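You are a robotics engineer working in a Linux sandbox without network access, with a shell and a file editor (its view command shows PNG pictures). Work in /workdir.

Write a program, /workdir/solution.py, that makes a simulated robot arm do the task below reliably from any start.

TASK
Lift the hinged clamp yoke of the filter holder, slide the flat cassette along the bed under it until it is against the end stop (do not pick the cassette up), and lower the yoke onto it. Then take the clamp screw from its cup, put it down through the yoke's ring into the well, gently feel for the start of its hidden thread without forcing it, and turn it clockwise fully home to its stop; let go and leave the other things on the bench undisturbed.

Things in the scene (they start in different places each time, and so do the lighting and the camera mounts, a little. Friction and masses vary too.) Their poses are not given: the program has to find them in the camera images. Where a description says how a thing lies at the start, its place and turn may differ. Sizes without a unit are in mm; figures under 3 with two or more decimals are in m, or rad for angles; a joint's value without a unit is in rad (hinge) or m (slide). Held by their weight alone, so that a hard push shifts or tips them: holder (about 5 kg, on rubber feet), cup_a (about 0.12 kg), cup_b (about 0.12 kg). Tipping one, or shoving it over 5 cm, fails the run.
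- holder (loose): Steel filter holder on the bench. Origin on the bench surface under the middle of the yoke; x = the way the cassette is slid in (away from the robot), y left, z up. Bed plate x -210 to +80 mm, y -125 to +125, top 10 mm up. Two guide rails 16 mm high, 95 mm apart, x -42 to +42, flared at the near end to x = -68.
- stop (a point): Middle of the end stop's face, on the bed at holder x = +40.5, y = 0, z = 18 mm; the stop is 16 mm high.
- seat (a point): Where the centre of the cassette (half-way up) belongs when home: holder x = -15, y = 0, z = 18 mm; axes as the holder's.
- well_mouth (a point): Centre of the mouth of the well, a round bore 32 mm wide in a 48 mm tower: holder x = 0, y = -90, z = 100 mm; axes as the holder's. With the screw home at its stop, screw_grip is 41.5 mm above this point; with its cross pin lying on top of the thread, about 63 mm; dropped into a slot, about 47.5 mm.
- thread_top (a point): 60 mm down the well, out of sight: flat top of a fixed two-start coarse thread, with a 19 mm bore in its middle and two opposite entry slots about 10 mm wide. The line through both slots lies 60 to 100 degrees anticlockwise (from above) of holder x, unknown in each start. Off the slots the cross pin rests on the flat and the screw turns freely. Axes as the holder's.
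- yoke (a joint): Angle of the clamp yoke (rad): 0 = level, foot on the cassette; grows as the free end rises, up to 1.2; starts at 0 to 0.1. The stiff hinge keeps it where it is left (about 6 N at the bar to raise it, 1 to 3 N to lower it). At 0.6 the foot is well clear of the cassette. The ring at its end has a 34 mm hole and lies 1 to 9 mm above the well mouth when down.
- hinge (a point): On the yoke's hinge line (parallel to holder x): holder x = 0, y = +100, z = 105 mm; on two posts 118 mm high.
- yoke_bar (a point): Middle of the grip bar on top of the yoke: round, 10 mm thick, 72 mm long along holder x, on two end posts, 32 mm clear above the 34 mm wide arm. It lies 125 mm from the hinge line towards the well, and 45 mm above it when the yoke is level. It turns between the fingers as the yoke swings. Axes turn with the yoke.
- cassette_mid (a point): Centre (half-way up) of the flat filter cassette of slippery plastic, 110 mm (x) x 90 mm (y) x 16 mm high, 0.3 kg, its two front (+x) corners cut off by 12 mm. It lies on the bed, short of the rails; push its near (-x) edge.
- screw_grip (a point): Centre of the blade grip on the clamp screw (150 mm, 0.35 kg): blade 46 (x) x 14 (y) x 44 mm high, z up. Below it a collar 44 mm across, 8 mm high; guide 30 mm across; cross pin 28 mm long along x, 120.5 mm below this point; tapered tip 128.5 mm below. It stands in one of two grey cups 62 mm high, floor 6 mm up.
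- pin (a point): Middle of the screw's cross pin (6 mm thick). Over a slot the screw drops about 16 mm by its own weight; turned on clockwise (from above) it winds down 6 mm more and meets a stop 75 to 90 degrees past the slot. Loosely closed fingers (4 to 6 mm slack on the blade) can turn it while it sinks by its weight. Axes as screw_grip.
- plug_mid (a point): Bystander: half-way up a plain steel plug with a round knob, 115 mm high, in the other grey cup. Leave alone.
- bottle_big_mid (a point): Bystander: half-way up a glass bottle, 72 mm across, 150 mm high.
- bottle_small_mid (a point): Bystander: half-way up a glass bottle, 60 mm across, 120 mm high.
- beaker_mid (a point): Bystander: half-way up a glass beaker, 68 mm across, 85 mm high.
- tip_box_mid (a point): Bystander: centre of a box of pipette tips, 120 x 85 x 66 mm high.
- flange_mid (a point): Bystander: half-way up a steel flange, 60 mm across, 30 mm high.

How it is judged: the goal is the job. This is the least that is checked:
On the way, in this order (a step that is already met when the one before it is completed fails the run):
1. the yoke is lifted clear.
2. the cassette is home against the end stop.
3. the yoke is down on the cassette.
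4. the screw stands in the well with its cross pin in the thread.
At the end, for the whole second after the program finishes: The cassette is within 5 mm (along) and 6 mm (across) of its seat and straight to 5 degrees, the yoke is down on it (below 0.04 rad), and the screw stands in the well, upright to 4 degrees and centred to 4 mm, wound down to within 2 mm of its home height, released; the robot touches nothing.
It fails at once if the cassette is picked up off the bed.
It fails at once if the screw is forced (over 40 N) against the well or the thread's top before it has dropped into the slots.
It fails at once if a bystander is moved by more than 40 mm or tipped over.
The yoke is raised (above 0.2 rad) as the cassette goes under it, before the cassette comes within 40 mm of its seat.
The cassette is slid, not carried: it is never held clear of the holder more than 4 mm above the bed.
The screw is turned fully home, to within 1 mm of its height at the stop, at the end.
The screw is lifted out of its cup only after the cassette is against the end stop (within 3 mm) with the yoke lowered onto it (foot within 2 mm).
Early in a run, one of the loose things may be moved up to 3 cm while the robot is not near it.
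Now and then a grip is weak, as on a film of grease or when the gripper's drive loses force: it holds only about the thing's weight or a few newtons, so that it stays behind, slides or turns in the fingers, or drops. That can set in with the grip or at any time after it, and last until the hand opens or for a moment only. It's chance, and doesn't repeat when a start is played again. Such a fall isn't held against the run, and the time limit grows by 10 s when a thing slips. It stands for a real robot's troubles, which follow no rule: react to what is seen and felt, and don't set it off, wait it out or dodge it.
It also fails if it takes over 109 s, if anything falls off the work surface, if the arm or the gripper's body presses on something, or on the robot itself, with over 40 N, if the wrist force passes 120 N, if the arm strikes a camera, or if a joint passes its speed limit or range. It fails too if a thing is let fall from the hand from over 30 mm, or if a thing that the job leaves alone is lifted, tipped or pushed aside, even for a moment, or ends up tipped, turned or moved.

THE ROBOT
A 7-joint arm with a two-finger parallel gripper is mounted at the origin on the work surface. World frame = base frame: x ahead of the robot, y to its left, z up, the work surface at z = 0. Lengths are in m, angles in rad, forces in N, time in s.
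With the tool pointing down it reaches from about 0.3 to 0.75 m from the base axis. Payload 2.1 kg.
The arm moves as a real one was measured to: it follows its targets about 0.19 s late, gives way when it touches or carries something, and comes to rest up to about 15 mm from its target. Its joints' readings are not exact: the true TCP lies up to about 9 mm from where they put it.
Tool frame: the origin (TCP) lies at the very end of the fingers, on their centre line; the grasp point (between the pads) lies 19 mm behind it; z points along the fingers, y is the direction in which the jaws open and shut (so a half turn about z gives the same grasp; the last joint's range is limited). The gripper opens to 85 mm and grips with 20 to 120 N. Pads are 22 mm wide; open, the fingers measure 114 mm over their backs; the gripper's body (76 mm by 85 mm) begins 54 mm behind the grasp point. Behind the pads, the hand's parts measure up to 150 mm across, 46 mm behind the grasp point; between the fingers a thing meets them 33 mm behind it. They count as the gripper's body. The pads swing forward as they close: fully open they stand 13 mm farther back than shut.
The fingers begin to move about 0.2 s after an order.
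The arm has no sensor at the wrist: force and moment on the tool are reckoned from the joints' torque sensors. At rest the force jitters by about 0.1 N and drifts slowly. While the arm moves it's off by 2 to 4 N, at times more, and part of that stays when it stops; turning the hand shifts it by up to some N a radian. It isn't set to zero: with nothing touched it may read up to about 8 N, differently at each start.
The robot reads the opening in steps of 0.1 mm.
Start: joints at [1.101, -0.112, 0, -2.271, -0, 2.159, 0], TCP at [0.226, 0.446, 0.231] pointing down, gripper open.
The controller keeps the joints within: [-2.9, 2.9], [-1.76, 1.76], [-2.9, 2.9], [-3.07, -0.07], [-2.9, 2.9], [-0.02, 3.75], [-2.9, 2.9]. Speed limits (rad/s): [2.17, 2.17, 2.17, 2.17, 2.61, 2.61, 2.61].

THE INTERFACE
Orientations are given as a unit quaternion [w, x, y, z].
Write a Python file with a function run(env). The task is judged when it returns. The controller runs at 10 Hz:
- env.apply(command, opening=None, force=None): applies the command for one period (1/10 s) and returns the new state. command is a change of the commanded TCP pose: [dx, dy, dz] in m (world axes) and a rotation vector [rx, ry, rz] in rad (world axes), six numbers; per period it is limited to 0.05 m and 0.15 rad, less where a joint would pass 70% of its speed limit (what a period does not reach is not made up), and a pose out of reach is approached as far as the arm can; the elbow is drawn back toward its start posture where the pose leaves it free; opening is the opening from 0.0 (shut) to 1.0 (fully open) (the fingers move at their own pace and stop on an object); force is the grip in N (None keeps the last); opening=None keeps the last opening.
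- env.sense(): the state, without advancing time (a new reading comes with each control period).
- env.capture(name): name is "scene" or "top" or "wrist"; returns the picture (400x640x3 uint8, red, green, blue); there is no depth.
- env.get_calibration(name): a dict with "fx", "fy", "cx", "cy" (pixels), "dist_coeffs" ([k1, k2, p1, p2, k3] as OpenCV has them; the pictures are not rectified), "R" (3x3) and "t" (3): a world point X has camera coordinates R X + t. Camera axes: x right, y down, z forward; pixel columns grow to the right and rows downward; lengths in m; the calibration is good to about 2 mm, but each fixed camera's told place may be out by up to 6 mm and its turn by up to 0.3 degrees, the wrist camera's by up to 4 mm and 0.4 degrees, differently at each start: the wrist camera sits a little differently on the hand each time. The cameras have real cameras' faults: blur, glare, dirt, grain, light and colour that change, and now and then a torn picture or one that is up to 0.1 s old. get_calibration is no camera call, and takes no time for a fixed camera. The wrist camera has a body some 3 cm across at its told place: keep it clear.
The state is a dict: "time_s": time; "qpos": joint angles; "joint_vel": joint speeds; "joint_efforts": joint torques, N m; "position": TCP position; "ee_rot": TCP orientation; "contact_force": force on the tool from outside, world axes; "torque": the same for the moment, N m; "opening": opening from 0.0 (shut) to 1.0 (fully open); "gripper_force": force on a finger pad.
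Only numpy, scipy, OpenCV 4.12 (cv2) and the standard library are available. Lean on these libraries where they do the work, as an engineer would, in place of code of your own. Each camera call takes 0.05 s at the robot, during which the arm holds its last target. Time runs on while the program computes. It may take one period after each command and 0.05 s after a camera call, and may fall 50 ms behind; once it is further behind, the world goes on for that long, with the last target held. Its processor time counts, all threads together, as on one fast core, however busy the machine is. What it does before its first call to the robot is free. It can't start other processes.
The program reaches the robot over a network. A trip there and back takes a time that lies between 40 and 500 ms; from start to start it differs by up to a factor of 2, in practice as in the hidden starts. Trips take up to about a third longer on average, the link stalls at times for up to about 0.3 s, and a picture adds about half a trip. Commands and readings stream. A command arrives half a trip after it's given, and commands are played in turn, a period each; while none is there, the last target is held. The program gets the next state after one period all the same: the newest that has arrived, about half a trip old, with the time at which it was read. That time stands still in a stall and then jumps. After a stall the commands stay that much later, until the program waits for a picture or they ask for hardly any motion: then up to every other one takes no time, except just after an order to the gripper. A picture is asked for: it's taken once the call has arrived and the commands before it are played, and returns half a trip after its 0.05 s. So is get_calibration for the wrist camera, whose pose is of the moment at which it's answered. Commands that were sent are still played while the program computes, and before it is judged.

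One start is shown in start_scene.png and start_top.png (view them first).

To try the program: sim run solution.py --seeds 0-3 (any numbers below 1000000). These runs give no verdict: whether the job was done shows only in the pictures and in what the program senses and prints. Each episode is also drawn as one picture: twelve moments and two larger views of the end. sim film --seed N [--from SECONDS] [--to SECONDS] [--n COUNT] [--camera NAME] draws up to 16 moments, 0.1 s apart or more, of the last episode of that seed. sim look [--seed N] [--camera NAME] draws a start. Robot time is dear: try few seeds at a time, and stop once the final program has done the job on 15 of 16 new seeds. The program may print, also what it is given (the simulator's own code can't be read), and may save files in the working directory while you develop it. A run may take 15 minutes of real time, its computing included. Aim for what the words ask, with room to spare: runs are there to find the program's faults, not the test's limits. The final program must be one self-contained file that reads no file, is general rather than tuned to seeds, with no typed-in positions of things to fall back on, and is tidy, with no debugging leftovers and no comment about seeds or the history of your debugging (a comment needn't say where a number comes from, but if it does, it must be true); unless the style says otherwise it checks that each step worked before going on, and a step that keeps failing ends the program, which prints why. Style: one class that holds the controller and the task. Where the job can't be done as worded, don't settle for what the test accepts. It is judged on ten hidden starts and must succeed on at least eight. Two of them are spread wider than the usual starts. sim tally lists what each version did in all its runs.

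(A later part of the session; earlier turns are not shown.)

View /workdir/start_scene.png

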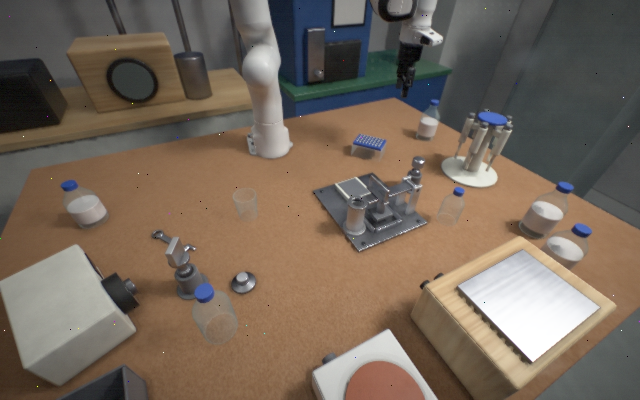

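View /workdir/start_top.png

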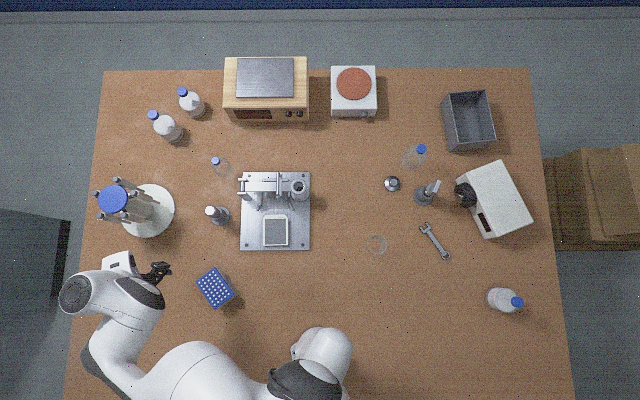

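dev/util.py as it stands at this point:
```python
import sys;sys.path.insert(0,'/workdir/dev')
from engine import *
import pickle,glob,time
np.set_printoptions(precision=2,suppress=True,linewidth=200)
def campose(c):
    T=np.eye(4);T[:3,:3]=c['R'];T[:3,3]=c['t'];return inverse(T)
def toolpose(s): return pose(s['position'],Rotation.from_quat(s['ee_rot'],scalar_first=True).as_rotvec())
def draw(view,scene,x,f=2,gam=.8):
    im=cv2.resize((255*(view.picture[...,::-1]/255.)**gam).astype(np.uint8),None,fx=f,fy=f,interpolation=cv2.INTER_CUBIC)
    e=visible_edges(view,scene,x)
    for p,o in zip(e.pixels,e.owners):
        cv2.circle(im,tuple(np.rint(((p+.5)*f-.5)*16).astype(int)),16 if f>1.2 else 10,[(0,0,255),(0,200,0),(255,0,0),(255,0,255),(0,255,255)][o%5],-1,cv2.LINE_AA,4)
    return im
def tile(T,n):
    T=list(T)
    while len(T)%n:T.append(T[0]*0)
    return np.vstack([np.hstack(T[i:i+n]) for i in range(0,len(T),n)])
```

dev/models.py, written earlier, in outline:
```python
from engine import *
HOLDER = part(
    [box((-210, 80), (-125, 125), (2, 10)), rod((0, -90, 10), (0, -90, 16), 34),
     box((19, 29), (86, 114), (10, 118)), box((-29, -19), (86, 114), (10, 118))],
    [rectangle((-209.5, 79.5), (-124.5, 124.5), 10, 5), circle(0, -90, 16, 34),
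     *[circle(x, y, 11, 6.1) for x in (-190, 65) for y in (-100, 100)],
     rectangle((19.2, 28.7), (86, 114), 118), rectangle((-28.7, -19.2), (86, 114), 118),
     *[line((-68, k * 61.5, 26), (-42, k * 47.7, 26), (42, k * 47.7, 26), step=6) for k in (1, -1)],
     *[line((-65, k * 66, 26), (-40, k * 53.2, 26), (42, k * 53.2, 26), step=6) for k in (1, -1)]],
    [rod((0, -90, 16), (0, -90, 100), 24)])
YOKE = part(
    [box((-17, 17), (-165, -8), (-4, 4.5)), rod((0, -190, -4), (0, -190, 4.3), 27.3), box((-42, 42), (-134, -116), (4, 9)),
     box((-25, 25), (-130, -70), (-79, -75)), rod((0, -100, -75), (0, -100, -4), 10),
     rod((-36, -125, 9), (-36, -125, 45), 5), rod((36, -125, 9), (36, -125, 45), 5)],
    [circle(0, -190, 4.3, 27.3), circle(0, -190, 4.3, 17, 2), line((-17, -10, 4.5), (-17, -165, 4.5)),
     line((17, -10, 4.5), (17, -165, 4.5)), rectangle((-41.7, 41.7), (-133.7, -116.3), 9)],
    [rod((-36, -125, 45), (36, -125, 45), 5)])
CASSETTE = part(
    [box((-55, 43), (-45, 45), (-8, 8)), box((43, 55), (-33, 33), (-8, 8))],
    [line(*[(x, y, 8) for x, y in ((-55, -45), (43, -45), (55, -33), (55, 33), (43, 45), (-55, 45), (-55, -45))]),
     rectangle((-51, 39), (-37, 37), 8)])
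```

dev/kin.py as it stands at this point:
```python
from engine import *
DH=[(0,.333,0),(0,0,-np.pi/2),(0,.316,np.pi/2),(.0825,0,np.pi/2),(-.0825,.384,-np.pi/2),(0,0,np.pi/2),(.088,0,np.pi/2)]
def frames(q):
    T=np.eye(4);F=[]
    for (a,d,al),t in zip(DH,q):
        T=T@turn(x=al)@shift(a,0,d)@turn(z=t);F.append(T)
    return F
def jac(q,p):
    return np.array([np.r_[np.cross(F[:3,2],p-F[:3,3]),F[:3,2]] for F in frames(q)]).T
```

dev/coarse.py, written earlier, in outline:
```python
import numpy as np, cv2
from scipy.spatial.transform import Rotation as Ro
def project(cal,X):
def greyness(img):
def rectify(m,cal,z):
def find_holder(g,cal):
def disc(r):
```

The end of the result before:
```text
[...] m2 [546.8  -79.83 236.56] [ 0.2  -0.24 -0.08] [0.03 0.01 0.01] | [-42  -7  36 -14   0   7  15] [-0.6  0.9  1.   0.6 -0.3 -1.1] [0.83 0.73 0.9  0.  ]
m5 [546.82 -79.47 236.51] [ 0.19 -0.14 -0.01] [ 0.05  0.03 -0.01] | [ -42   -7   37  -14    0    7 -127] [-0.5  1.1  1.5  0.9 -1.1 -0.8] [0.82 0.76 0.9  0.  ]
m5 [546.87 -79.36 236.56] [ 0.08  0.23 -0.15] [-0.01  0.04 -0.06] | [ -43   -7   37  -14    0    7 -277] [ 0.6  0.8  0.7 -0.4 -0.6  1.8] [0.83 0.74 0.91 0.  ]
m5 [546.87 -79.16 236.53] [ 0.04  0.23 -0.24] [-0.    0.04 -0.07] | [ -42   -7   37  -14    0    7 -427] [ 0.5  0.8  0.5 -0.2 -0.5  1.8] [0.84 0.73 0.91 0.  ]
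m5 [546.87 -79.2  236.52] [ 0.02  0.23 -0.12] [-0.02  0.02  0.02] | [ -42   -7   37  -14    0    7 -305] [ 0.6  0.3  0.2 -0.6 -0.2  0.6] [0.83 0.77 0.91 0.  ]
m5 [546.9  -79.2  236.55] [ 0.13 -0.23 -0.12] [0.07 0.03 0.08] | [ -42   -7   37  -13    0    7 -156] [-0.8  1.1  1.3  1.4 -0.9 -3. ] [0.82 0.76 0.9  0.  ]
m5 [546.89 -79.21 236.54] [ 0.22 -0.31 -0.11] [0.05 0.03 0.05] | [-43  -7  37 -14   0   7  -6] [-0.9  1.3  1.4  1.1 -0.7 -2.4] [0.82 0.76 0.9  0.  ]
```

```bash
cd /workdir; cat > dev/t13.py <<'E'
from util import *
from models import *
from kin import *
from scipy.optimize import least_squares
for k,fs in enumerate((['p1_0.556'],['p1_0.581','p3_0.581'])):
  obs=[]
  for f in fs:
    d=pickle.load(open('dev/logs/%s.pkl'%f,'rb'))
    H=pose((*d['h'][:2],0),(0,0,d['h'][2]));HD=hand(85,13)
    x=np.r_[.008,0,.003,-.02,-.018,[.01,.04][k],*[[.08,-.1298,.004,.085],[.005,-.133,-.005,-.08]][k]]
    p=[p for p in d['pics'] if p['cam']=='wrist'][0];off=[[3.1,-2.7,-2.8],[.7,-1.6,-3.1]][k]
    mount=pose(-np.array(off)*MM)@inverse(toolpose(p['s']))@campose(p['cal'])
    for p in (d['pics'][3:8] if 'p1' in f else d['pics'][2::3]):
        tool=toolpose(p['s']);v=make_view(p['im'],p['cal'],tool@mount)
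        def scene(x):
            h=H@pose(x[:3],x[3:6])
            return [(HOLDER,h),(YOKE,h@pose((0,.1,.105),(-x[6],0,0))),(CASSETTE,h@pose((x[7],x[8],.018),(0,0,x[9]))),(HD,tool)]
        r=np.arange(-.015,.0151,.001);y,s=search(v,scene,x,{0:r,1:r})
        y,qq=refine([v],scene,y,[.01,.01,.005,.01,.01,.02]+[1e-5]*4,(4,3,2,1.2,1.2))
        obs.append((p['s']['qpos'],inverse(tool@mount)@scene(y)[0][1],mount))
  for name,sq,sc in (('joints',[1e-5,.02,.02,.02,.02,.02,.02],.004),('wrist',[1e-5,1e-5,1e-5,1e-5,.03,.03,.03],1e-5),('cam',[1e-5]*7,.03),('all',[1e-5,.02,.02,.02,.02,.02,.02],.03)):
    def res(z,pr=False):
        out=[]
        for q,CH,mount in obs:
            # camera rotation about the finger tips
            T=frames(q+z[:7])[-1]@shift(z=.2804)@turn(*z[7:10])@mount@CH@shift(z=.05)
            e=difference(T,pose((z[10],z[11],z[12]+.05),(0,0,z[13])));out.append(np.r_[e[:3]/.0004,e[3:]/.002])
            if pr:print('   ',e[:3]*1e3,e[3:]/DEG)
        return np.r_[np.ravel(out),z[:7]/sq,z[7:10]/sc,z[12]/.003]
    s=least_squares(res,np.r_[np.zeros(10),*d['h'][:2],0,d['h'][2]]);z=s.x
    print(name,'cost',round(s.cost,1),z[:7]/DEG,z[7:10]/DEG,z[10:13]*1e3,z[13]/DEG)
    if name=='all':res(z,True)
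E
python3 dev/t13.py
```

```text
joints cost 15.7 [ 0.    0.09  0.23 -0.54  1.05 -0.66  0.4 ] [0.32 0.1  0.02] [549.6  -38.85  -4.05] -9.897039072883851
wrist cost 37.3 [-0.    0.    0.   -0.    1.28 -1.2   0.1 ] [0. 0. 0.] [551.19 -40.31   0.02] -9.9406354368151
cam cost 444.7 [ 0.  0.  0. -0.  0. -0.  0.] [ 0.8  -0.54  2.17] [558.71 -47.54   2.73] -11.225246893946599
all cost 14.5 [-0.    0.08  0.25 -0.55  1.03 -0.66  0.14] [0.35 0.11 0.31] [549.57 -38.75  -4.06] -9.901584676467218
    [ 0.03 -0.39  0.1 ] [-0.12 -0.05 -0.05]
    [-0.26  0.35 -0.04] [-0.08 -0.08  0.05]
    [ 0.46 -0.47  0.52] [ 0.07 -0.01 -0.07]
    [-0.44  0.46  0.05] [0.34 0.04 0.07]
    [ 0.22  0.05 -0.71] [-0.05 -0.07  0.  ]
joints cost 45.4 [-0.    0.01  0.31 -0.13  1.17 -1.02 -0.13] [ 0.11  0.13 -0.01] [579.89 -34.01  -0.08] 2.2252912434551386
wrist cost 53.7 [ 0.    0.    0.   -0.    1.31 -1.06 -0.18] [ 0.  0. -0.] [580.52 -36.8    0.94] 1.890942887024298
cam cost 559.3 [-0.  0.  0. -0.  0. -0.  0.] [ 1.12 -0.66  1.88] [586.41 -43.61   2.57] 0.5327316271948327
all cost 45.1 [ 0.    0.    0.31 -0.14  1.16 -1.02 -0.04] [ 0.11  0.13 -0.09] [579.84 -34.    -0.12] 2.226133711863414
    [-0.08 -0.41  0.07] [0.33 0.08 0.14]
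    [-0.09  0.09 -0.19] [-0.07  0.06 -0.03]
    [ 0.22 -0.25 -0.1 ] [0.06 0.14 0.05]
    [-0.09 -0.08  0.29] [ 0.38 -0.3   0.01]
    [ 0.3  -0.48 -0.2 ] [-0.05 -0.1   0.09]
    [-0.02  0.03 -0.04] [-0.08  0.03 -0.03]
    [-0.02  0.15 -0.07] [-0.09  0.03 -0.04]
    [-0.06  0.14  0.13] [-0.12 -0.   -0.03]
    [-0.11  0.04  0.18] [-0.16 -0.03 -0.04]
    [-0.21  0.04  0.31] [-0.07 -0.02  0.01]
    [-0.19  0.03  0.1 ] [-0.12 -0.01 -0.02]
    [0.06 0.19 0.04] [-0.1   0.02 -0.04]
    [ 0.42 -0.22 -0.78] [0.56 0.09 0.12]
    [0.09 0.1  0.11] [-0.06  0.05 -0.04]
    [-0.26  0.16 -0.2 ] [-0.05  0.05 -0.02]
    [0.08 0.22 0.1 ] [-0.07 -0.04  0.01]
    [0.01 0.24 0.1 ] [-0.05  0.04 -0.01]
    [-0.04  0.14 -0.09] [-0.17 -0.01 -0.07]
    [-0.04 -0.09  0.15] [-0.04 -0.    0.04]
    [ 0.02 -0.05  0.09] [-0.15 -0.   -0.11]
```

```bash
cd /workdir; cat > dev/t14.py <<'E'
from util import *
from kin import *
for f,rng in (('p2_0.581',range(100,480,6)),('p1_0.556',None),('p1_0.581',None)):
    d=pickle.load(open('dev/logs/%s.pkl'%f,'rb'));L=d['log'];Q=np.array([l[2]['qpos'] for l in L])
    for i in (rng or [p['i']-1 for p in d['pics'][3:12]]):
        if rng and i%12!=4: continue
        p,q,s=L[i];T=toolpose(s);e=difference(pose(p,Rotation.from_quat(q).as_rotvec()),T);J=jac(s['qpos'],T[:3,3])
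        z=Q[0].copy()
        for r in Q[:i+1]: z=np.clip(z,r-.002,r+.002)
        print(i,e[:3]*1e3,e[3:]/DEG,np.round(np.linalg.pinv(J)@e*1e3,1),np.round((Q[i]-z)*500).astype(int),np.round((Q[i]-Q[i-6])*1e3).astype(int))
d=pickle.load(open('dev/logs/p3_0.581.pkl','rb'));L=d['log']
i0=d['pics'][32]['i']
for i in range(i0,i0+45):
    p,q,s=L[i];print('%.2f'%s['time_s'],p*1e3,s['position']*1e3,s['joint_vel'])
E
python3 dev/t14.py
```

```text
100 [-1.72 -1.1   0.83] [0.89 1.08 0.42] [ -4.    8.4  -4.2  17.5  18.  -28.7 -25.4] [-1  1  1  1  1 -1  1] [-11   0   5   0   0   0   0]
112 [2.1  2.13 0.76] [0.91 1.09 0.51] [ -0.8  19.   -1.   30.4  18.5 -31.3 -20.9] [-1  1  1  1  1 -1 -1] [-10   1   3   1   0   0  -6]
124 [1.93 2.26 0.7 ] [0.95 1.12 0.45] [ -1.2  19.   -0.6  30.7  19.  -32.2 -20.2] [-1  1  1  1  1 -1 -1] [-4 10  4 13  0 -2  0]
136 [2.08 2.38 0.7 ] [0.97 1.11 0.41] [ -1.6  19.4  -0.2  31.4  19.3 -32.4 -19.4] [-1  1  1  1  1 -1 -1] [-2 11  3 13  0 -3  0]
148 [-4.65  2.47  0.8 ] [0.98 1.07 0.37] [ -2.3  -0.6  -0.2   6.5  19.  -26.8 -19.1] [-1  1  1  1  1 -1 -1] [-1 10  2 13  0 -3  0]
160 [-10.83   2.91   1.19] [0.96 0.87 0.42] [ -2.3 -21.5  -0.2 -19.9  18.3 -17.7 -19.5] [-1  1  1  1  1 -1 -1] [-1  0  1  0  0 -2  0]
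172 [-13.99   3.13   2.83] [0.93 0.57 0.47] [ -2.2 -36.   -0.3 -35.1  17.9 -11.8 -20.2] [-1 -1  1 -1  1 -1 -1] [-1 -6  0 -9  0  0  0]
184 [-9.82  2.97  5.98] [0.9  0.39 0.53] [ -1.6 -29.5  -0.5 -18.7  17.7 -18.5 -20.8] [-1 -1  1 -1  1 -1 -1] [ -1 -10   0 -11   0   0   0]
196 [-9.08  2.84  6.94] [0.92 0.71 0.52] [ -1.4 -24.1  -0.8  -7.7  17.7 -29.7 -20.8] [-1 -1  1 -1  1 -1 -1] [ 0 -7  0  0  0 -6  0]
208 [-6.87  2.64  8.28] [0.92 0.75 0.53] [ -1.2 -18.1  -1.1   3.6  17.6 -35.7 -20.9] [-1 -1  1 -1  1 -1 -1] [ 0 -6  0  0  0 -6  0]
220 [-6.17  2.58  1.58] [0.92 0.78 0.54] [ -1.1  -9.2  -1.3  -3.3  17.5 -20.5 -20.6] [-1 -1  1  1  1 -1 -1] [ 0 -3  0  6  0 -9  0]
232 [-5.79  2.58 -5.16] [0.92 0.73 0.53] [ -1.1  -2.9  -1.3 -13.7  17.4  -2.7 -20.2] [-1 -1  1  1  1 -1 -1] [ 0  0  0 -1  0  0  0]
244 [-2.25  2.27 -6.1 ] [0.87 0.01 0.53] [ -1.3  -0.6  -1.3 -16.7  17.2  15.1 -20.1] [-1  1  1 -1  1 -1 -1] [ 0  3  0 -3  0  0  0]
256 [ 0.7   2.16 -3.26] [ 1.47 -0.73  0.5 ] [ -3.8  -3.3  -3.4 -15.1  30.2  22.8 -30.9] [-1  1  1 -1  1 -1 -1] [ 0  3  0 -3  1  0 -1]
268 [ 0.74  2.45 -3.23] [ 1.67 -0.64  0.42] [ -4.2  -1.6  -3.8 -12.7  34.4  19.5 -33. ] [-1  1  1 -1  1 -1 -1] [ -5   0   0   0  13   0 -12]
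280 [ 0.66  1.91 -2.88] [ 1.62 -0.54  0.38] [ -4.5  -0.3  -4.  -10.   33.6  15.3 -32.7] [-1  1  1 -1  1 -1 -1] [ -5   0   0   0  14   0 -12]
292 [ 0.58  2.14 -2.44] [ 0.37 -0.43  0.37] [  0.5  -1.2   0.7  -9.7   8.8  14.7 -10.7] [-1  1  1 -1  1 -1 -1] [ -5   1   0   0  13   0 -12]
304 [ 0.37 -0.12 -2.46] [-1.   -0.42  0.13] [  3.7  -3.4   3.4 -12.5 -18.5  19.   13.2] [-1  1  1 -1  1 -1 -1] [0 0 3 0 0 0 0]
316 [ 0.5  -0.41 -2.29] [-1.57 -0.53 -0.46] [  5.6  -5.4   5.  -15.2 -29.6  22.9  32.9] [-1  1  1 -1 -1 -1  1] [  0   0   4   0 -14   0   4]
328 [ 0.69  0.22 -2.15] [-1.01  0.   -0.39] [  4.2   2.8   3.8  -2.6 -20.1   7.3  24.9] [-1  1  1 -1 -1 -1  1] [  1   0   3   0 -11   0  10]
340 [ 1.03 -0.04 -0.04] [-0.94  1.14 -0.4 ] [  4.1  16.5   3.5  24.4 -20.9 -26.   25.7] [ 0  1  1 -1 -1 -1  1] [ 1  3  0  0 -1  0  1]
352 [-0.9  -0.17  1.06] [-0.9   1.77 -0.42] [  4.2  18.2   2.9  31.8 -21.  -42.8  25.6] [ 1  1  1  1 -1 -1  1] [  1   9   0  14  -1 -16   1]
364 [-1.42 -0.36  1.21] [-0.92  0.55 -0.42] [  4.    1.    2.1   6.2 -18.4 -13.2  22.8] [ 1  1  1  1 -1 -1  1] [  1   9   0  13  -1 -15   1]
376 [-1.46 -0.36  1.18] [-0.92 -0.81 -0.43] [  3.4 -17.1   1.8 -21.5 -15.7  20.1  20.4] [ 1  1  1  1 -1 -1  1] [0 0 0 0 0 0 0]
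388 [-4.37 -0.06  1.01] [-0.85 -1.53 -0.44] [  2.9 -34.7   1.5 -46.8 -13.1  40.2  18.2] [ 1  1  1  0 -1  1  1] [ 0  0  0 -2  0 12  0]
400 [-4.02 -0.03  1.03] [-0.71 -1.    0.26] [  2.3 -26.2   1.7 -34.  -12.3  26.2   5.5] [ 1 -1  1 -1 -1  1  1] [  0  -9   0 -13   0  15   0]
412 [-4.04 -0.23  1.06] [-0.7  -1.01  1.57] [  1.8 -26.2   1.8 -33.8 -12.6  26.  -17.6] [ 1 -1  1 -1 -1  1  1] [ 0  0  0  0  0  0 -1]
424 [-4.06 -0.33  1.05] [-0.7  -1.    1.59] [  1.8 -26.2   1.8 -33.8 -12.5  25.9 -18.1] [ 1 -1  1 -1 -1  1 -1] [  0   0   0   0   0   0 -12]
436 [-4.07 -0.31  1.03] [-0.71 -0.99  0.34] [  2.  -26.2   1.5 -33.9 -12.3  26.1   3.5] [ 1 -1  1 -1 -1  1 -1] [  0   0   0   0   0   0 -11]
448 [-4.05 -0.32  1.06] [-0.73 -0.99 -1.  ] [  2.2 -26.3   1.1 -34.  -12.1  26.3  26.8] [ 1 -1  1 -1 -1  1 -1] [0 0 0 0 0 0 0]
460 [-4.04 -0.33  1.08] [-0.72 -0.99 -1.14] [  2.2 -26.4   1.1 -34.  -12.   26.3  29.1] [ 1 -1  1 -1 -1  1  1] [ 0  0  0  0  0  0 13]
Traceback (most recent call last):
  File "/workdir/dev/t14.py", line 7, in <module>
    p,q,s=L[i];T=toolpose(s);e=difference(pose(p,Rotation.from_quat(q).as_rotvec()),T);J=jac(s['qpos'],T[:3,3])
          ~^^^
IndexError: list index out of range
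```

```bash
cd /workdir; cat > dev/t15.py <<'E'
from util import *
from kin import *
from scipy.optimize import least_squares
Kq=np.array([40,30,50,25,35,25,10.])
for fs in (['p2_0.581','p3_0.581','p1_0.581'],['p1_0.556']):
    S=[]
    for f in fs:
        d=pickle.load(open('dev/logs/%s.pkl'%f,'rb'));L=d['log'];prev=None
        for p in d['pics'][3:]:
            i=p['i']-1;s=p['s'];P,q,_=L[i];T=toolpose(s);e=difference(pose(P,Rotation.from_quat(q).as_rotvec()),T)
            Q=np.array([l[2]['qpos'] for l in L[:i+1]]+[s['qpos']]);z=Q[0].copy()
            for r in Q: z=np.clip(z,r-.0005,r+.0005)
            moved=abs(Q[-1]-Q[-5])>.0015
            if 'p1' in f: moved=abs(Q[-1]-Q[-10])>.0015
            S.append((s['qpos'],T,e,np.sign(Q[-1]-z)*moved))
    JJ=[(jac(q,T[:3,3]),jac(q,(T@shift(z=-.1734))[:3,3])) for q,T,e,s in S]
    def taus(z):
        out=[]
        for (q,T,e,s),(J,Jf) in zip(S,JJ):
            Jx=J+(Jf-J)*z[2];K=np.diag(Kq*np.r_[1,1,1,1,1,1,1])+Jx.T@np.diag([z[0]*100]*3+[z[1]]*3)@Jx
            out.append(K@np.linalg.pinv(J)@e)
        return np.array(out)
    sg=np.array([s[3] for s in S])
    def res(z):
        t=taus(z)-z[10:17];r=np.where(sg!=0,t-sg*z[3:10],np.sign(t)*np.maximum(abs(t)-z[3:10],0))/z[3:10]
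        return np.r_[r[:,[1,3,4,5,6]].ravel(),z[10:17]*.3,(z[[3,5]]-1)*.1]
    s=least_squares(res,np.r_[4,15,1,np.ones(7)*.7,np.zeros(7)],loss='soft_l1',f_scale=.1);print(s.x,s.cost)
    for t,g,k in zip(taus(s.x)[::3],sg[::3],S[::3]):print(t,g.astype(int))
E
python3 dev/t15.py
```

```text
[ 4.4  14.22  1.07  1.    1.01  1.    0.85  0.85  0.77  0.34  0.   -0.59 -0.   -0.22  0.09 -0.13  0.  ] 1.2838207491000508
[-0.05  0.35 -0.07  0.54  0.95 -0.91 -0.1 ] [-1  0  1  0  0  0  0]
[ 0.02  0.28  0.01  0.43  0.94 -0.91  0.31] [-1  0  1  0  0  0  0]
[-0.02  0.27 -0.03  0.4   0.87 -0.91  0.17] [-1  0  1  0  0  0  0]
[-0.08  0.35 -0.1   0.51  0.74 -0.89 -0.28] [-1  0  1  0  0  0  0]
[-0.08  0.41 -0.08  0.62  0.75 -0.91 -0.33] [-1  1  1  1  0  0  0]
[-0.12  0.42 -0.06  0.63  0.79 -0.9  -0.3 ] [-1  1  1  1  0 -1  0]
[-0.13 -0.06 -0.03  0.01  0.79 -0.9  -0.29] [0 0 0 0 0 0 0]
[-0.1  -1.66 -0.02 -1.04  0.75 -0.78 -0.32] [ 0 -1  0 -1  0  0  0]
[-0.1  -1.57 -0.07 -0.84  0.73 -0.87 -0.34] [ 0 -1  0  0  0  0  0]
[-0.08 -1.6  -0.08  0.3   0.72 -0.88 -0.34] [ 0 -1  0  0  0 -1  0]
[-0.08 -0.66 -0.1  -0.27  0.72 -0.8  -0.34] [0 0 0 0 0 0 0]
[-0.08  0.4  -0.09 -1.02  0.72 -0.05 -0.33] [ 0  1  0 -1  0  0  0]
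[-0.09  0.45 -0.08 -1.01  0.94  0.53 -0.33] [-1  0  0  0  1  0 -1]
[-0.25  0.52 -0.25 -0.86  0.95  0.38 -0.33] [-1  0  0  0  1  0 -1]
[ 0.22  0.44  0.24 -0.74  0.36  0.33 -0.2 ] [0 0 0 0 0 0 0]
[ 0.58  0.18  0.58 -0.78 -0.76  0.53  0.33] [ 0  0  1  0 -1  0  1]
[ 0.85  0.49  0.87 -0.38 -0.77  0.15  0.34] [0 0 0 0 0 0 0]
[ 0.76  0.42  0.73  0.64 -0.8  -0.9   0.36] [ 0  1  0  1  0 -1  0]
[ 0.69 -0.12  0.62  0.26 -0.75 -0.41  0.35] [0 0 0 0 0 0 0]
[ 0.51 -1.62  0.45 -1.06 -0.58  0.65  0.31] [0 0 0 0 0 1 0]
[ 0.56 -1.63  0.55 -1.08 -0.57  0.64 -0.01] [0 0 0 0 0 0 0]
[ 0.67 -1.62  0.67 -1.08 -0.68  0.64 -0.34] [ 0  0  0  0  0  0 -1]
[ 0.5  -1.63  0.49 -1.08 -0.58  0.64 -0.05] [0 0 0 0 0 0 0]
[ 0.26 -1.64  0.23 -1.08 -0.47  0.65  0.34] [0 0 0 0 0 0 1]
[-0.03 -1.05 -0.03 -0.93  0.37 -0.9   0.33] [-1  0  1  0  0  0  1]
[-0.06 -1.01 -0.06 -0.84  0.29 -0.88  0.09] [-1  0  0  0  0  0  0]
[-0.12 -0.84 -0.1  -0.61  0.18 -0.85 -0.29] [-1  0  0  0  0  0  0]
[-0.3  -0.23 -0.28  0.28  0.17 -0.74 -0.34] [-1  0  0  0  0  0 -1]
[ 0.21 -0.46  0.23 -0.04  0.26 -0.78 -0.  ] [0 0 1 0 0 0 0]
[ 0.57 -0.65  0.58 -0.34  0.36 -0.82  0.34] [0 0 1 0 0 0 0]
[ 0.29 -1.68  0.3  -1.    0.35 -0.84  0.34] [1 0 1 0 0 0 1]
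[-0.15 -1.33 -0.13 -0.53  0.14 -0.75 -0.34] [-1  0 -1  0  0  0 -1]
[ 0.39  0.37  0.47  0.63  0.25 -0.91 -0.17] [ 0  1  0  1  0 -1  0]
[-0.43 -1.44 -0.47 -1.1   0.1   0.33 -0.33] [-1 -1  0 -1  0  0 -1]
[ 0.42  0.33  0.43  0.57  0.2   0.08 -0.17] [0 1 0 1 0 0 0]
[ 0.45 -0.15  0.46 -0.72  0.22  0.61 -0.18] [ 0  1  0 -1  0  1  0]
[ 0.4  -1.04  0.42  0.19  0.21 -0.89 -0.17] [ 0 -1  0  1  0 -1  0]
[ 0.31 -1.05  0.34  0.2   0.14 -0.89 -0.35] [ 0  0  0  0  0  0 -1]
[-0.07 -1.04 -0.07  0.2   0.36 -0.9   0.35] [0 0 0 0 0 0 1]
[-0.37  0.52 -0.21  0.82  0.2  -0.89 -0.36] [-1  1  1  1  0 -1 -1]
[ 0.77  0.14  0.71  0.76 -0.6  -0.86  0.3 ] [ 1  1 -1  1 -1 -1  1]
[ 0.55 -1.2   0.87 -1.   -0.46  0.74  0.29] [ 1 -1 -1 -1 -1  0  1]
[ 2.08  8.57  0.51  1.    0.64  1.    0.66  0.72  0.73  0.25 -0.   -0.32 -0.   -0.14  0.07 -0.17 -0.02] 0.6110573946685091
[ 0.28  0.21 -0.14  0.43  0.7   0.08 -0.09] [-1  1  1  1  1  0  0]
[ 0.3  -1.03  0.19 -0.88  0.66  0.58  0.22] [ 1 -1 -1 -1  0  1  1]
[-0.25 -0.94 -0.06  0.2   0.55  0.54 -0.12] [-1 -1  1 -1  1  1  0]
[-0.21 -0.92  0.07 -0.8  -0.11  0.24  0.26] [ 1  0 -1  0  0  0  0]
```

```bash
cd /workdir; cat >> dev/models.py <<'E'
CUP = part([rod((0, 0, 0), (0, 0, 5), 36)],
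           [circle(0, 0, 5, 36), circle(0, 0, 62, 24.2), circle(0, 0, 62, 17)], [rod((0, 0, 5), (0, 0, 62), 24.2)])
PLUG = part([], [circle(0, 0, 120, 19.6)], [rod((0, 0, 95), (0, 0, 120), 19.6)])
SCREW = part(
    [box((-23, 23), (-7, 7), (-22, 22)), rod((0, 0, -30), (0, 0, -22), 22), rod((0,0,-100),(0,0,-62),15)],
    [rectangle((-22.4, 22.4), (-6.4, 6.4), 22, 2), rectangle((-23, 23), (-7, 7), -22, 3), circle(0, 0, -22, 22),
     *[line((x, y, -22), (x, y, 22)) for x in (-22.5, 22.5) for y in (-7, 7)]])
E
cat > dev/t16.py <<'E'
from util import *
from models import *
import coarse,os
from coarse import greyness,rectify,disc,GX,GY
T=[]
for f in sorted(glob.glob('dev/p0_*'),key=os.path.getmtime):
    d=pickle.load(open(f,'rb'));t=time.time()
    V=[make_view(d[n],d[n+'_cal'],campose(d[n+'_cal']),0) for n in('top','scene')]
    gs=[greyness(d[n]) for n in('top','scene')];cals=[d[n+'_cal'] for n in('top','scene')]
    h=coarse.find_holder(gs[0],cals[0]);t=time.time()
    ring=((disc(.054)>0)&~(disc(.040)>0)).astype(np.float32);k=disc(.035)-ring/ring.sum()
    m=[cv2.filter2D(rectify(g,c,.005),-1,k,borderType=cv2.BORDER_REPLICATE) for g,c in zip(gs,cals)]
    s=m[0]+.6*m[1]
    r=np.hypot(GX,GY);s[(r<.3)|(r>.8)|(GX<.2)]=-1
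    out=[]
    for _ in range(6):
        j=np.unravel_index(s.argmax(),s.shape);c=(GX[j],GY[j]);sc0=s[j];s[np.hypot(GX-GX[j],GY-GY[j])<.06]=-1
        rr=np.arange(-.012,.0121,.002)
        def sco(P,a):
            sc=lambda x:[(CUP,shift(*x)),(P,pose((*x,.1345 if P is SCREW else 0),(0,0,a)))]
            return [search(v,sc,np.array(c),{0:rr,1:rr})[1] for v in V]
        S=np.array([sco(SCREW,a) for a in np.arange(0,180,30)*DEG]);a=S.sum(1).argmax();P=sco(PLUG,0)
        tall=[cv2.filter2D(rectify(g,cc,.15),-1,disc(.010))[j] for g,cc in zip(gs,cals)]
        out.append((*c,sc0,S[a].sum(),sum(P),a*30,*tall))
    print(np.array(out),time.time()-t)
E
python3 dev/t16.py
```

```text
[[  0.47  -0.37   1.26   0.94   1.04  60.     0.93   0.93]
 [  0.37   0.22   1.23   0.83   0.81 150.     0.99   0.72]
 [  0.59  -0.44   1.18   0.52   0.59   0.    -0.     0.  ]
 [  0.64  -0.26   0.73   0.6    0.57   0.     0.     1.  ]
 [  0.34  -0.39   0.73   0.43   0.46  30.     0.     0.  ]
 [  0.58  -0.14   0.72   0.68   0.66  60.     0.16   0.99]] 0.20325970649719238
[[ 0.46 -0.36  1.22  0.87  1.06 30.    0.93  0.  ]
 [ 0.57  0.28  1.13  1.    0.96  0.    1.    0.61]
 [ 0.56 -0.41  1.12  0.52  0.58 60.   -0.    0.  ]
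 [ 0.48 -0.1   0.73  0.51  0.59 60.    1.   -0.  ]
 [ 0.5   0.08  0.73  0.53  0.46  0.    1.    0.  ]
 [ 0.7  -0.13  0.73  0.56  0.61 30.   -0.    1.  ]] 0.20688581466674805
[[  0.39  -0.22   1.34   0.96   0.95  30.     0.96   0.9 ]
 [  0.51  -0.41   1.19   0.5    0.56  90.     0.     0.  ]
 [  0.5    0.34   0.99   0.78   0.99 120.     0.88  -0.  ]
 [  0.63   0.38   0.77   0.59   0.64 120.     0.     1.  ]
 [  0.58   0.24   0.72   0.57   0.54 120.     0.     0.99]
 [  0.36   0.2    0.71   0.63   0.57  30.     0.97   1.  ]] 0.20892858505249023
[[  0.5   -0.34   1.28   0.94   1.05  60.     0.91   0.65]
 [  0.53   0.27   1.23   0.99   0.98 120.     0.96   0.85]
 [  0.54  -0.44   1.16   0.53   0.61  60.     0.     0.  ]
 [  0.63   0.06   0.76   0.6    0.56 120.     0.01   0.21]
 [  0.4    0.05   0.75   0.45   0.45  30.     1.     0.  ]
 [  0.4   -0.14   0.75   0.49   0.54 150.     1.    -0.  ]] 0.20897150039672852
[[  0.6   -0.3    1.27   1.07   1.01  30.     0.92   0.95]
 [  0.49   0.37   1.23   0.86   1.05 150.     0.87  -0.  ]
 [  0.56  -0.4    1.21   0.47   0.62  90.     0.     0.  ]
 [  0.62   0.34   0.89   0.73   0.71   0.    -0.     0.31]
 [  0.65  -0.04   0.77   0.62   0.59   0.     0.     1.  ]
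 [  0.68   0.15   0.76   0.52   0.55 120.    -0.     0.06]] 0.2068312168121338
[[  0.48  -0.43   1.29   0.97   0.93 150.     0.99   0.88]
 [  0.46   0.35   1.28   0.88   1.05 150.     0.66   0.  ]
 [  0.59  -0.38   1.15   0.53   0.59   0.     0.     1.  ]
 [  0.68   0.04   0.76   0.65   0.63  90.     0.     1.  ]
 [  0.45   0.06   0.74   0.5    0.47  30.     1.    -0.  ]
 [  0.46   0.25   0.73   0.52   0.54  30.     0.1    0.  ]] 0.20413589477539062
[[ 0.48 -0.34  1.31  0.9   1.07 60.    0.9   0.03]
 [ 0.45  0.41  1.27  0.99  0.97 30.    0.99  0.65]
 [ 0.57 -0.4   1.13  0.47  0.58 60.    0.    0.  ]
 [ 0.67 -0.04  0.76  0.58  0.59 90.    0.    0.34]
 [ 0.44 -0.04  0.75  0.49  0.53 30.    1.    0.  ]
 [ 0.43 -0.22  0.75  0.53  0.53  0.    0.96  0.23]] 0.20578885078430176
[[  0.54  -0.43   1.2    0.54   0.63  90.    -0.    -0.  ]
 [  0.49  -0.29   1.2    0.87   1.08  60.     0.87   0.  ]
 [  0.45   0.39   1.17   1.02   0.95   0.     1.     0.97]
 [  0.66   0.04   0.76   0.69   0.67 120.     0.     1.  ]
 [  0.68   0.24   0.76   0.58   0.63 120.     0.     0.  ]
 [  0.43   0.06   0.75   0.56   0.54  30.     1.     0.  ]] 0.2023022174835205
[[  0.56  -0.43   1.2    0.48   0.56 120.     0.     0.02]
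 [  0.45  -0.36   1.2    0.82   1.02  30.     0.88  -0.  ]
 [  0.47   0.37   1.2    1.03   0.96  30.     1.     0.99]
 [  0.62  -0.04   0.77   0.62   0.65  90.     0.05   1.  ]
 [  0.4   -0.07   0.77   0.47   0.48 150.     1.     0.  ]
 [  0.61   0.14   0.76   0.54   0.56 120.     0.01   0.  ]] 0.2068803310394287
[[  0.46   0.26   1.19   0.81   0.99 150.     0.99  -0.  ]
 [  0.36  -0.39   0.97   0.79   0.79  30.     0.96   0.88]
 [  0.55  -0.4    0.9    0.35   0.41  90.     0.64  -0.  ]
 [  0.46   0.08   0.76   0.45   0.45  30.     1.     0.  ]
 [  0.43  -0.11   0.74   0.48   0.54 150.     1.    -0.  ]
 [  0.66  -0.15   0.73   0.66   0.7   90.     0.     0.99]] 0.20620203018188477
[[  0.48   0.33   1.31   0.86   1.09 150.     0.77   0.  ]
 [  0.55  -0.43   1.19   0.47   0.58  60.     0.     0.  ]
 [  0.56  -0.33   1.18   0.96   0.96   0.     1.     0.87]
 [  0.37  -0.17   0.76   0.49   0.44 150.     1.     0.41]
 [  0.38   0.25   0.75   0.64   0.68   0.     1.    -0.  ]
 [  0.62  -0.01   0.74   0.71   0.75 120.     0.13   0.78]] 0.21360540390014648
[[  0.45  -0.32   1.17   0.88   1.05  30.     0.94   0.08]
 [  0.47  -0.46   1.14   0.58   0.66  60.     0.15   0.  ]
 [  0.56   0.38   0.99   0.93   0.86   0.     0.97   0.58]
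 [  0.73  -0.18   0.72   0.57   0.55  90.     0.     0.95]
 [  0.5   -0.19   0.71   0.43   0.43   0.     0.95   0.  ]
 [  0.72   0.02   0.71   0.55   0.55 120.    -0.    -0.  ]] 0.21135854721069336
```

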